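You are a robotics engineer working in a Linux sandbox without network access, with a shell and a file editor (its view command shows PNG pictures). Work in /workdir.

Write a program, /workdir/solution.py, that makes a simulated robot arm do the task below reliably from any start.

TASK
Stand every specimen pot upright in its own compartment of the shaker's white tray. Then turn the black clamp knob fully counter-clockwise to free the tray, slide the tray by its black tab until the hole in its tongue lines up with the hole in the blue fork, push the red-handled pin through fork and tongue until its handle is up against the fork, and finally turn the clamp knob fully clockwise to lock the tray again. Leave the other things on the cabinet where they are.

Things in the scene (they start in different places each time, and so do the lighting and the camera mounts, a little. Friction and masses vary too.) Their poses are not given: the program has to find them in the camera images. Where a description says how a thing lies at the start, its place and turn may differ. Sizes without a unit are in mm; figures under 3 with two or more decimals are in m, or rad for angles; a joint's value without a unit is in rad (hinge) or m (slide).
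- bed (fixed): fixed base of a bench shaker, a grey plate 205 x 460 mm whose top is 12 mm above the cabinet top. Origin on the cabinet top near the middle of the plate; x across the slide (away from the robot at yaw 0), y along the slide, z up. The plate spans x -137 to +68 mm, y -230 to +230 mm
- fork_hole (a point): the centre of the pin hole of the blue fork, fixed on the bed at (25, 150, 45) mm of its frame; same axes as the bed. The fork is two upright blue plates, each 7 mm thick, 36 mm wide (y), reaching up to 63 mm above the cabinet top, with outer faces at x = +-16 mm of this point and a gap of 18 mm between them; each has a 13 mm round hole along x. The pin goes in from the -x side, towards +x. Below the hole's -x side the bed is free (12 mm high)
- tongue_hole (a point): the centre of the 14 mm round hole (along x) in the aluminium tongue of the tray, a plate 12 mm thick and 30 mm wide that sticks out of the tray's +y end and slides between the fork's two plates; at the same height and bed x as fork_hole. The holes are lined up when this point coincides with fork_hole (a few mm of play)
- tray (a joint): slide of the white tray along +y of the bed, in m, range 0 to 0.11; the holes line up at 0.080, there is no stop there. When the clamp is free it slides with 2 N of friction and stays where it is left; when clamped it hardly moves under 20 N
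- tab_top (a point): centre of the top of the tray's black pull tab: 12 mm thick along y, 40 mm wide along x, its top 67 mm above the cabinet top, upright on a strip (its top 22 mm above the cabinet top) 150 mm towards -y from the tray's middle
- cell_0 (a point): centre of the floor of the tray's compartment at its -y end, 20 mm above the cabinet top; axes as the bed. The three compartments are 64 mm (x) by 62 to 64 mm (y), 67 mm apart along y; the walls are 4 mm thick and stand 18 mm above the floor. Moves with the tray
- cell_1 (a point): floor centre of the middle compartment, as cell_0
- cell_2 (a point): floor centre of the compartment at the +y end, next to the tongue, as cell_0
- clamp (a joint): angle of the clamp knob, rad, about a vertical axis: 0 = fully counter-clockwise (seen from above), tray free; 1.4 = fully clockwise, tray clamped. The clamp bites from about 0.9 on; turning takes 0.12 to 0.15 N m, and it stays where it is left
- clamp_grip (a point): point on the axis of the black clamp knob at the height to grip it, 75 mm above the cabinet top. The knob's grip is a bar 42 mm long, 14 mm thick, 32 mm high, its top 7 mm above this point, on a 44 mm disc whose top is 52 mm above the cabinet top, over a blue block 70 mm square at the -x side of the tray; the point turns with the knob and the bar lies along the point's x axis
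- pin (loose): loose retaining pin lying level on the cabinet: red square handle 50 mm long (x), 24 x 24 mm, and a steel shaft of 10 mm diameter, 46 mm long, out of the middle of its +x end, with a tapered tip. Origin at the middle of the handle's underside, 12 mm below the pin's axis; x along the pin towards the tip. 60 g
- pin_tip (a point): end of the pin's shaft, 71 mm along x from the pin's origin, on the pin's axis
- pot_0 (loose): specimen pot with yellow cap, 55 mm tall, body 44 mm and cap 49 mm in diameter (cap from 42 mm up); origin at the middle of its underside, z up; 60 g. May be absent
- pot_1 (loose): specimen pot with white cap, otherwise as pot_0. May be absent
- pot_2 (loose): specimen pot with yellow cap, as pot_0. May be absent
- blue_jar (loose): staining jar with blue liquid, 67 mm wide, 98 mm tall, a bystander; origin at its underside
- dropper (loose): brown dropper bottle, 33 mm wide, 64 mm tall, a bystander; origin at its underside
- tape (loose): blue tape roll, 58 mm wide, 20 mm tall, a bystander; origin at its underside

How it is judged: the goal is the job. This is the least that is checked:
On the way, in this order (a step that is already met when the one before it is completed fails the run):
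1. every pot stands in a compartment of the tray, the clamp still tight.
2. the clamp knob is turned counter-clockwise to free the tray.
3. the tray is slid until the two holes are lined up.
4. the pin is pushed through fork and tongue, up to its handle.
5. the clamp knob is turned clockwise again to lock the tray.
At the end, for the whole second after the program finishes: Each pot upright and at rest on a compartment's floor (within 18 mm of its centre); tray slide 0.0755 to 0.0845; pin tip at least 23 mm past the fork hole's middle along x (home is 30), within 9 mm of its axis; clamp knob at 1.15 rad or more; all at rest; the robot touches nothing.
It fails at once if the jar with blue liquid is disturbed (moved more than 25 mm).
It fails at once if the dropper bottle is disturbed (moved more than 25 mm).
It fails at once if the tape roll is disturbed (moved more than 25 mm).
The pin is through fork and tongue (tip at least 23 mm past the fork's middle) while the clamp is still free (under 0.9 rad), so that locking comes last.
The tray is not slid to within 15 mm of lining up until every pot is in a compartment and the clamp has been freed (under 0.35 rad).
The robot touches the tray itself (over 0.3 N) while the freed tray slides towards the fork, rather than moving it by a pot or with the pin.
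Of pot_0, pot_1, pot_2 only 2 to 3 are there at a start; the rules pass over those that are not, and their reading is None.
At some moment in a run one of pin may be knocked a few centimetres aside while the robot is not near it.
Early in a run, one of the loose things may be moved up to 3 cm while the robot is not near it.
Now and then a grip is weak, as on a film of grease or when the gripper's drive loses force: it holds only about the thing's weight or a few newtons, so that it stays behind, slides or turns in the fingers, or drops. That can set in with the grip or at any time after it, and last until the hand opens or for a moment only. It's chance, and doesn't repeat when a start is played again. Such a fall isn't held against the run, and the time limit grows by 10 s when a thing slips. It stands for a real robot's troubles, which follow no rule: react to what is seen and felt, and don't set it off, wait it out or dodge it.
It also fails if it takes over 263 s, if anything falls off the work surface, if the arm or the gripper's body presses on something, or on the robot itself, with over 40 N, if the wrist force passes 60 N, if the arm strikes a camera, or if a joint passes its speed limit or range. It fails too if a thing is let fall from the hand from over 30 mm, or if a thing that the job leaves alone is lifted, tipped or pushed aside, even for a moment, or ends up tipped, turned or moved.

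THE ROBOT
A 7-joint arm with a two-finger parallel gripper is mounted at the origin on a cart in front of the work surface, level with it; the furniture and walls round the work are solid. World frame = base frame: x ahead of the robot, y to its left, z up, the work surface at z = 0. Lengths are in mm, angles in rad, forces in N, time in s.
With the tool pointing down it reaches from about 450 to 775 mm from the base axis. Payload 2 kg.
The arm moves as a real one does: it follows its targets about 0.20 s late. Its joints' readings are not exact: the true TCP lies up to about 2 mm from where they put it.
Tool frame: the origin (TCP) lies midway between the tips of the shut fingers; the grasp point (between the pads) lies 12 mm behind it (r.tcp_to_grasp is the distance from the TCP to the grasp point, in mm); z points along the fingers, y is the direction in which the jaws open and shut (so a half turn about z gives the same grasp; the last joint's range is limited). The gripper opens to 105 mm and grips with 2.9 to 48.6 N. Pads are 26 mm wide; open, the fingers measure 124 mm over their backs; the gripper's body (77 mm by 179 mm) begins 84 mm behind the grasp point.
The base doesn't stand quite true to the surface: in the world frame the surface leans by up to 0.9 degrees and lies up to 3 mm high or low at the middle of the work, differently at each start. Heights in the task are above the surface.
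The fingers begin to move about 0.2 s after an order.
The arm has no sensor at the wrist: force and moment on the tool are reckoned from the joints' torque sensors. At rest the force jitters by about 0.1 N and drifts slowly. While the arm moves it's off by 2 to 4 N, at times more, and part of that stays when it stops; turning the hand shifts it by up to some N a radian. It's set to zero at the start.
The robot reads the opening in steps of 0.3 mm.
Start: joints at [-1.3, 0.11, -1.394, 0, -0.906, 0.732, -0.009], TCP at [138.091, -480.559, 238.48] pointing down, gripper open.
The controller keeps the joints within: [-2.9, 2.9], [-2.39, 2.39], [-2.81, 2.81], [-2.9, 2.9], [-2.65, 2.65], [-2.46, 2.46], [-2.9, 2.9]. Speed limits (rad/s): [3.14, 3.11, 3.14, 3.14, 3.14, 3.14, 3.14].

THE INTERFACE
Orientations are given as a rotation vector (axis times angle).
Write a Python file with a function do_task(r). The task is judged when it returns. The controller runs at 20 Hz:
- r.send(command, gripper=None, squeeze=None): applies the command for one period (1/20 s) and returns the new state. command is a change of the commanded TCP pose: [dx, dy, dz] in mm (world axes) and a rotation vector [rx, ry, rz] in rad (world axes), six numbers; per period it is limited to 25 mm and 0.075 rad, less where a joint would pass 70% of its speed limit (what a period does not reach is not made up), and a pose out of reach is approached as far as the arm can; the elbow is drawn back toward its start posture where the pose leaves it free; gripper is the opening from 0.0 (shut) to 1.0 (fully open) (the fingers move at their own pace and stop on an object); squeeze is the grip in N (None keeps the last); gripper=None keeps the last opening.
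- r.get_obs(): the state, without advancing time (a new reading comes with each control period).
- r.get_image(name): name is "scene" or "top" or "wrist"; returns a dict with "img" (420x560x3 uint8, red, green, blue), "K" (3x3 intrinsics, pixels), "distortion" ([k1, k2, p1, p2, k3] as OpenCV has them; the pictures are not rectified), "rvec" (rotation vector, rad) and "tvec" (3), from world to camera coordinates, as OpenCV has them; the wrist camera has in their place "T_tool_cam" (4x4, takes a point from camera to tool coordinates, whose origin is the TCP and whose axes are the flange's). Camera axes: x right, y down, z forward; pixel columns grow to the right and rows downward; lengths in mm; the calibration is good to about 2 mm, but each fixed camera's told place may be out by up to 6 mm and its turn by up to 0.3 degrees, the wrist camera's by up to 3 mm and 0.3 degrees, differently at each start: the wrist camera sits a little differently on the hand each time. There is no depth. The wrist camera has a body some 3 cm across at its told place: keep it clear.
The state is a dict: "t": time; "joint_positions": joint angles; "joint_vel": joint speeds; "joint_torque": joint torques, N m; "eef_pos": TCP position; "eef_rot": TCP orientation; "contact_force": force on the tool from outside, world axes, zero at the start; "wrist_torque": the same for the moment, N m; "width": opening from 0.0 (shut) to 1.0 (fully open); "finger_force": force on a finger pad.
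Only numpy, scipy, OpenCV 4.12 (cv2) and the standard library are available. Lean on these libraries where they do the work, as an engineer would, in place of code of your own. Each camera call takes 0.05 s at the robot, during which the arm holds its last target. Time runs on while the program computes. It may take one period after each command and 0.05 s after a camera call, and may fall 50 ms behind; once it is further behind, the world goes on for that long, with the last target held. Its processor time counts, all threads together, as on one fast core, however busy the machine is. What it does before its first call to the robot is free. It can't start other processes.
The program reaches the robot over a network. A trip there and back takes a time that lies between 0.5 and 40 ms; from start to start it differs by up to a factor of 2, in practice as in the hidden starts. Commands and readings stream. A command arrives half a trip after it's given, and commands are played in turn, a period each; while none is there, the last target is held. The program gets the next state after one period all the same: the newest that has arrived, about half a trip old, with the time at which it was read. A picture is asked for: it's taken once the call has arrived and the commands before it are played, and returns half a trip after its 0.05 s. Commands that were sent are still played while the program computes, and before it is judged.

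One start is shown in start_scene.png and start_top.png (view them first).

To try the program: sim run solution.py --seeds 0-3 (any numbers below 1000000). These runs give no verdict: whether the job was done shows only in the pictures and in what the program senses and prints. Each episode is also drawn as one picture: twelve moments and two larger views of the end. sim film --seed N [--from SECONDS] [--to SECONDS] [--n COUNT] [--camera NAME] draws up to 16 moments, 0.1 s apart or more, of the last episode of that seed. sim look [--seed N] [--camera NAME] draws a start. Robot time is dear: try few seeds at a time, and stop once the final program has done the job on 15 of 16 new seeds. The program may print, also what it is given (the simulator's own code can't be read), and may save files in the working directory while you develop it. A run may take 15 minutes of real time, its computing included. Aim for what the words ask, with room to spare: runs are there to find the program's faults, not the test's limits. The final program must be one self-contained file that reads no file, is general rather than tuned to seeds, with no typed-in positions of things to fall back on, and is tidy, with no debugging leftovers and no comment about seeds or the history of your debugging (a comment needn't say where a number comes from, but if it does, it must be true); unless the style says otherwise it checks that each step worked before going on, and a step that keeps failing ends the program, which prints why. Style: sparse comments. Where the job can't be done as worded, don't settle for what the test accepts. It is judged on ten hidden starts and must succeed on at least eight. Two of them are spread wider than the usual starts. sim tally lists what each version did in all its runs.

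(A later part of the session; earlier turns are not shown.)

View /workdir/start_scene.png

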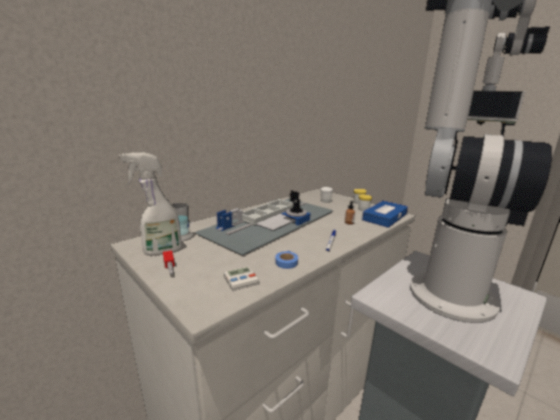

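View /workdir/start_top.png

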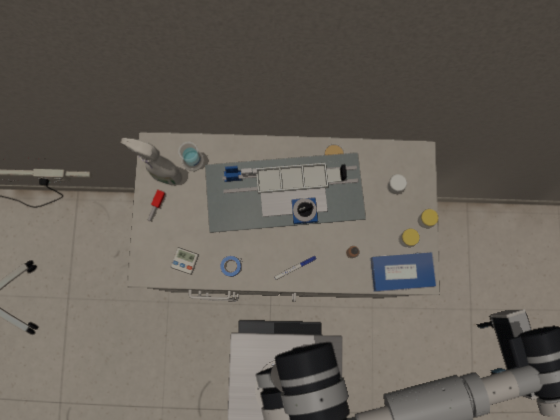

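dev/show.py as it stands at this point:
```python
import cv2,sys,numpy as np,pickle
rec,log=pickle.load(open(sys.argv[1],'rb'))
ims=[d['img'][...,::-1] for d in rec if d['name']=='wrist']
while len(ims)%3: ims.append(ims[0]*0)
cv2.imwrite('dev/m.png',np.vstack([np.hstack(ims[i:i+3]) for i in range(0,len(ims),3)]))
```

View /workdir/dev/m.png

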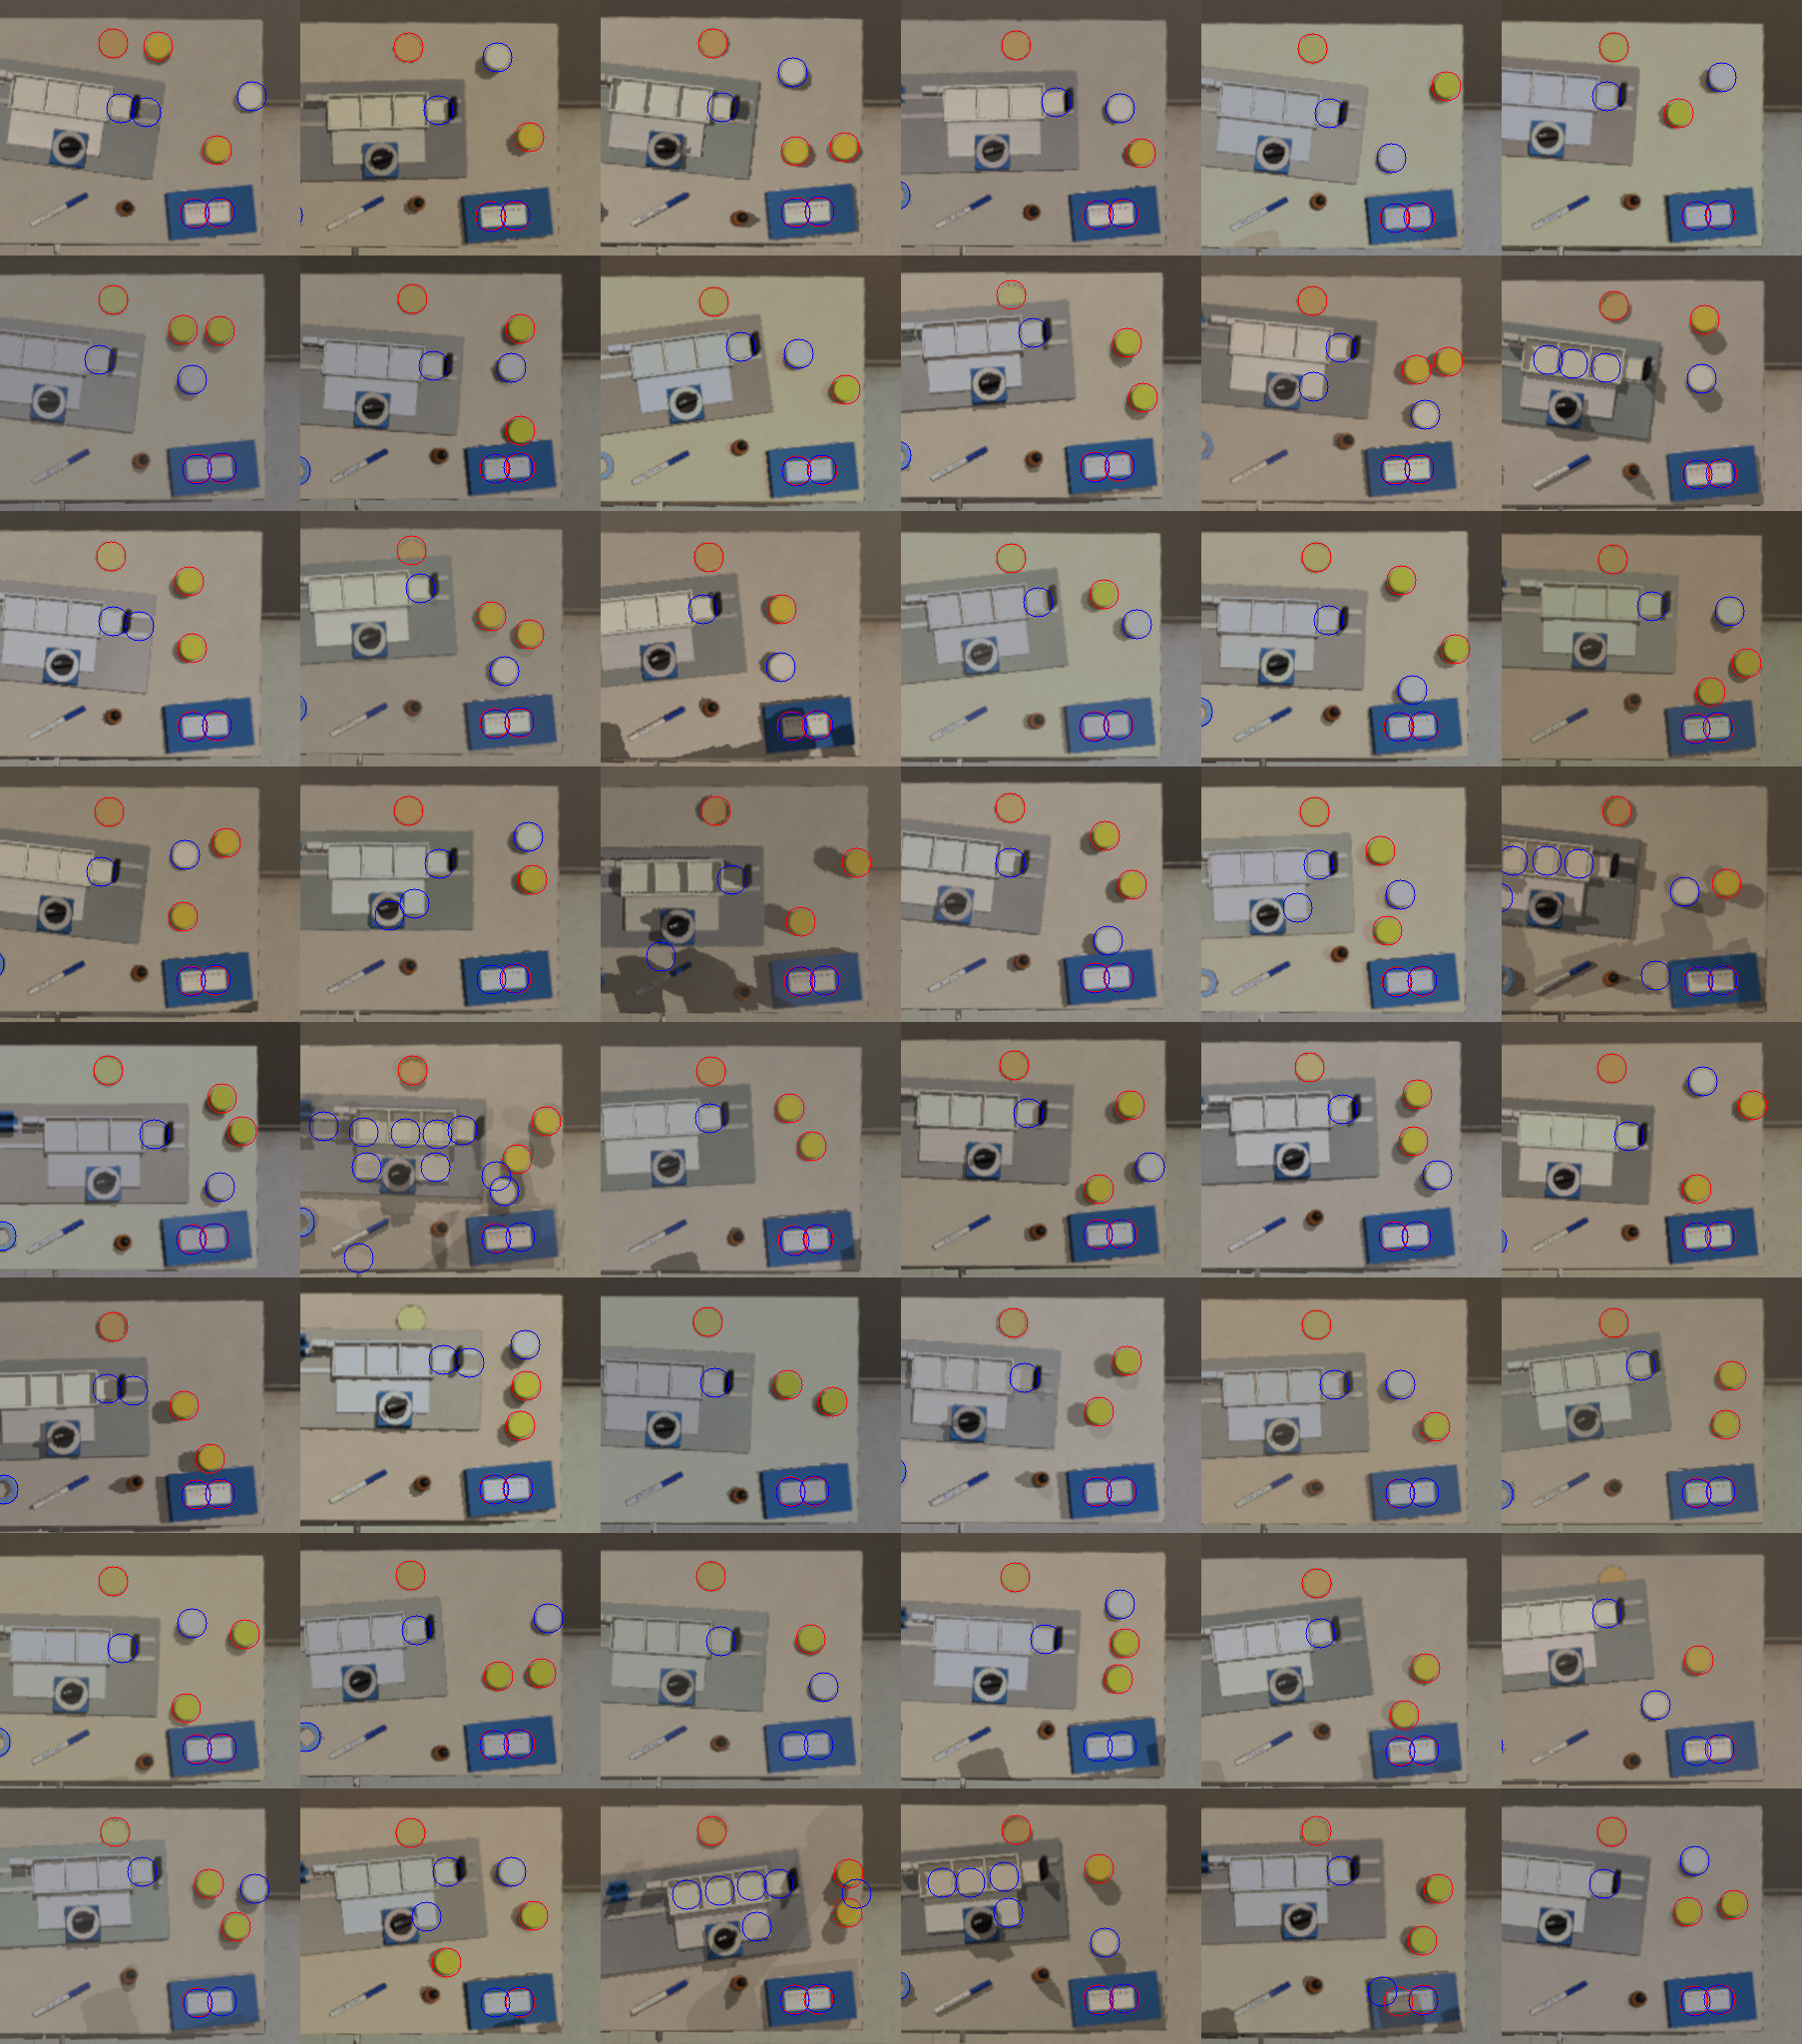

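```bash
cd /workdir; cat > dev/core.py <<'E'
import cv2
import numpy as np
from scipy import ndimage
from scipy.optimize import least_squares
from scipy.spatial import cKDTree
from scipy.spatial.transform import Rotation

DT = 0.05
JAW_SPAN = 105.0
DOWN = np.diag([-1.0, 1.0, -1.0, 1.0])

def pose(xyz=(0, 0, 0), rotvec=(0, 0, 0)):
    T = np.eye(4)
    T[:3, :3] = cv2.Rodrigues(np.array(rotvec, float))[0]
    T[:3, 3] = xyz
    return T
def apply(T, p):
    return np.asarray(p, float) @ T[:3, :3].T + T[:3, 3]
def wrap(a):
    return (a + np.pi) % (2 * np.pi) - np.pi
def hand(xyz, yaw, pitch=0.0, roll=0.0):
    return pose(xyz, Rotation.from_euler("ZYX", [yaw, pitch, roll]).as_rotvec()) @ DOWN
def coords(T):
    yaw, pitch, roll = Rotation.from_matrix((T @ DOWN)[:3, :3]).as_euler("ZYX")
    bearing = np.arctan2(T[1, 3], T[0, 3])
    return np.r_[T[:3, 3], bearing + wrap(yaw - bearing), pitch, roll]
class Arm:
    def __init__(self, r):
        self.r = r
        self.obs = r.get_obs()
        self.target = self.tool
    @property
    def tool(self):
        return pose(self.obs["eef_pos"], self.obs["eef_rot"])
    def step(self, T=None, **jaws):
        T = self.target if T is None else T
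        turn = Rotation.from_matrix(T[:3, :3] @ self.target[:3, :3].T).as_rotvec()
        self.obs = self.r.send(np.r_[T[:3, 3] - self.target[:3, 3], turn], **jaws)
        self.target = T
    def wait(self,t):
        for _ in range(round(t/DT)): self.step()
    def move(self, T, speed=300):
        a, b = coords(self.target), coords(T)
        d = b - a
        dist=np.linalg.norm(d[:3])
        n = int(max(1.5 * dist / speed, 1.5 * np.abs(d[3:]).sum() / 1.35, np.sqrt(6*dist/1000)) / DT) + 2
        for s in np.linspace(0, 1, n + 1)[1:]:
            q = a + d * s * s * (3 - 2 * s)
            self.step(hand(q[:3], *q[3:]))
E
cat > dev/rec.py <<'E'
import pickle,numpy as np
class Rec:
    def __init__(s,r): s.r=r; s.rec=[]; s.log=[]; s.tcp_to_grasp=r.tcp_to_grasp
    def send(s,c,**k):
        o=s.r.send(c,**k); s.log.append(dict(o,cmd=np.array(c),**k)); return o
    def get_obs(s): return s.r.get_obs()
    def get_image(s,n):
        d=s.r.get_image(n); s.rec.append(dict(d,o=s.r.get_obs(),name=n)); return d
    def save(s,f): pickle.dump((s.rec,s.log),open(f,'wb'))
E
cat > dev/p4.py <<'E'
import sys; sys.path.insert(0,'/workdir/dev')
from core import *
from rec import Rec
np.set_printoptions(precision=2,suppress=True,linewidth=160)
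def do_task(r):
    r=Rec(r); a=Arm(r); B=pose([568,-0.3,2.5],[0.0123,0.0027,0])@pose(rotvec=[0,0,-0.1332])
    r.get_image('top')
    def look(p,yaw,h):
        a.move(B@hand([p[0]-85*np.cos(yaw),p[1]-85*np.sin(yaw),h],yaw)); a.wait(.7); r.get_image('wrist')
        print(round(a.obs['t'],1),a.target[:3,3],a.tool[:3,3]-a.target[:3,3],a.obs['joint_positions'])
    look([-30,-130],-1.5,150); look([-100,-50],-1.5,110); look([0,130],-1.5,130); look([-100,-50],0,110); look([10,130],0,110); look([0,140],1.5,130); look([-100,-50],1.5,110)
    a.step(gripper=0.0,squeeze=10)
    a.move(B@hand([-75,165,110],0)); a.move(B@hand([-75,165,22],0)); a.wait(.8); f0=a.obs['contact_force']
    for z in np.arange(22,0,-0.4):
        a.step(B@hand([-75,165,z],0)); f=a.obs['contact_force']-f0; print(round(z,1),apply(np.linalg.inv(B),a.tool[:3,3]),f)
        if f[2]>5: break
    for i in range(8):
        a.step(); f=a.obs['contact_force']-f0; print(apply(np.linalg.inv(B),a.tool[:3,3]),f)
        if f[2]>25: break
    a.move(B@hand([-75,165,110],0)); a.step(gripper=1.0)
    B=np.eye(4)
    look([420,400],0.6,120); look([420,400],2.4,60); look([420,400],2.4,30)
    r.save('dev/p4.pk')
E
sim run dev/p4.py --seeds 0; python3 dev/show.py dev/p4.pk
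```

View /workdir/dev/m.png

```text
seed 0: ran (30.19 s)
  peaks (forces smoothed over 0.04 s; joint_speed as a share of its limit): {'wrist_N': 16.24, 'joint_speed': 0.57}
  printed:
    3.8 [526.71 -42.17 152.11] [-0.02 -0.39  0.64] [-0.1   0.23 -1.46  0.01 -0.82  0.63  1.53]
    5.5 [467.84  46.9  113.36] [ 0.17 -0.24  0.6 ] [ 0.08  0.11 -1.68  0.01 -0.83  0.52  1.71]
    7.4 [590.92 211.77 135.06] [-0.12 -0.26  0.68] [ 0.33  0.49 -1.18  0.01 -0.74  0.73  1.96]
    9.9 [378.3  -26.64 112.7 ] [ 0.33 -0.18  0.64] [-0.1  -0.13 -1.91  0.01 -0.91  0.46  0.04]
    11.9 [511.23 137.14 114.35] [ 0.01 -0.59  0.67] [ 0.24  0.25 -1.52  0.01 -0.79  0.58  0.37]
    14.4 [569.73  53.62 133.17] [ 0.09 -0.15  0.63] [ 0.08  0.35 -1.36  0.01 -0.78  0.65 -1.29]
    16.4 [ 445.32 -121.16  111.35] [0.32 0.44 0.57] [-0.29  0.09 -1.71  0.01 -0.84  0.51 -1.66]
    22.0 [-74.79 164.77  22.69] [ 0.01  0.01 -0.09]
    21.6 [-74.78 164.77  22.65] [ 0.08  0.05 -0.02]
    21.2 [-74.78 164.77  22.62] [0.01 0.1  0.08]
    20.8 [-74.74 164.79  22.55] [-0.01  0.24 -0.04]
    20.4 [-74.74 164.8   22.4 ] [0.2  0.45 0.17]
    20.0 [-74.69 164.8   22.2 ] [-0.04  0.61  0.17]
    19.6 [-74.9  164.7   21.77] [0.18 0.24 0.21]
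    19.2 [-75.11 164.6   21.25] [-0.09 -0.23 -0.12]
    18.8 [-75.04 164.62  20.8 ] [ 0.12 -0.37 -0.61]
    18.4 [-75.01 164.63  20.4 ] [ 0.19 -0.59 -0.13]
    18.0 [-74.98 164.63  20.03] [-0.23 -1.28 -0.07]
    17.6 [-74.97 164.63  19.66] [ 0.42 -1.12 -0.26]
    17.2 [-74.93 164.66  19.3 ] [ 0.92 -1.02 -0.49]
    16.8 [-74.91 164.64  18.91] [ 0.84 -1.   -0.46]
    16.4 [-74.9  164.63  18.52] [ 0.99 -0.95 -0.43]
    16.0 [-74.9  164.63  18.13] [ 1.12 -0.7  -0.51]
    15.6 [-74.88 164.64  17.75] [ 1.2  -0.62 -0.79]
    15.2 [-74.89 164.63  17.33] [ 1.24 -0.39 -0.48]
    14.8 [-74.87 164.63  16.94] [ 0.73 -0.34  0.05]
    14.4 [-74.86 164.63  16.56] [ 0.31 -0.6   0.24]
    14.0 [-74.85 164.6   16.16] [ 0.34 -0.82  0.18]
    13.6 [-74.87 164.6   15.74] [-0.14 -0.61 -0.56]
    13.2 [-74.85 164.59  15.36] [ 0.04 -0.53 -0.27]
    12.8 [-74.86 164.59  14.96] [ 0.04 -0.3  -0.01]
    12.4 [-74.86 164.59  14.55] [-0.09 -0.73  0.11]
    12.0 [-74.84 164.57  14.16] [-0.25 -0.65 -0.02]
    11.6 [-74.82 164.57  13.77] [-0.2  -0.49  0.36]
    11.2 [-74.82 164.57  13.36] [ 0.02 -0.43  0.77]
    10.8 [-74.86 164.58  12.95] [ 0.01 -0.51  0.65]
    10.4 [-74.83 164.56  12.56] [-0.74  0.38  0.38]
    10.0 [-74.83 164.56  12.16] [-0.46 -0.03  1.11]
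    9.6 [-74.81 164.53  11.75] [0.16 0.09 0.85]
    9.2 [-74.82 164.57  11.65] [-1.14 -0.89  9.3 ]
    [-74.85 164.56  11.64] [-0.21 -3.25  9.29]
    [-74.81 164.59  11.66] [-0.16 -3.17  9.15]
    [-74.84 164.58  11.64] [-1.15 -3.52  9.52]
    [-74.83 164.57  11.64] [-1.61 -3.64 14.51]
    [-74.84 164.59  11.63] [-1.69 -3.69 15.65]
    [-74.85 164.57  11.61] [-1.7  -3.61 15.65]
    [-74.84 164.58  11.62] [-1.73 -3.63 15.65]
    [-74.85 164.57  11.61] [-1.72 -3.66 15.7 ]
    24.8 [349.85 352.01 120.  ] [ 0.09 -0.57  1.01] [ 0.78  0.16 -1.61 -0.   -0.82  0.55  0.18]
    27.6 [482.68 342.59  60.  ] [ 0.26 -0.83  0.55] [ 0.61  0.46 -1.39 -0.   -0.71  0.58 -1.79]
    28.8 [482.68 342.59  30.  ] [ 0.16 -0.18  0.74] [ 0.61  0.5  -1.41  0.   -0.69  0.54 -1.79]
seed 0 drawn, picture: /workdir/pics/film_51_0.png
1 run
```

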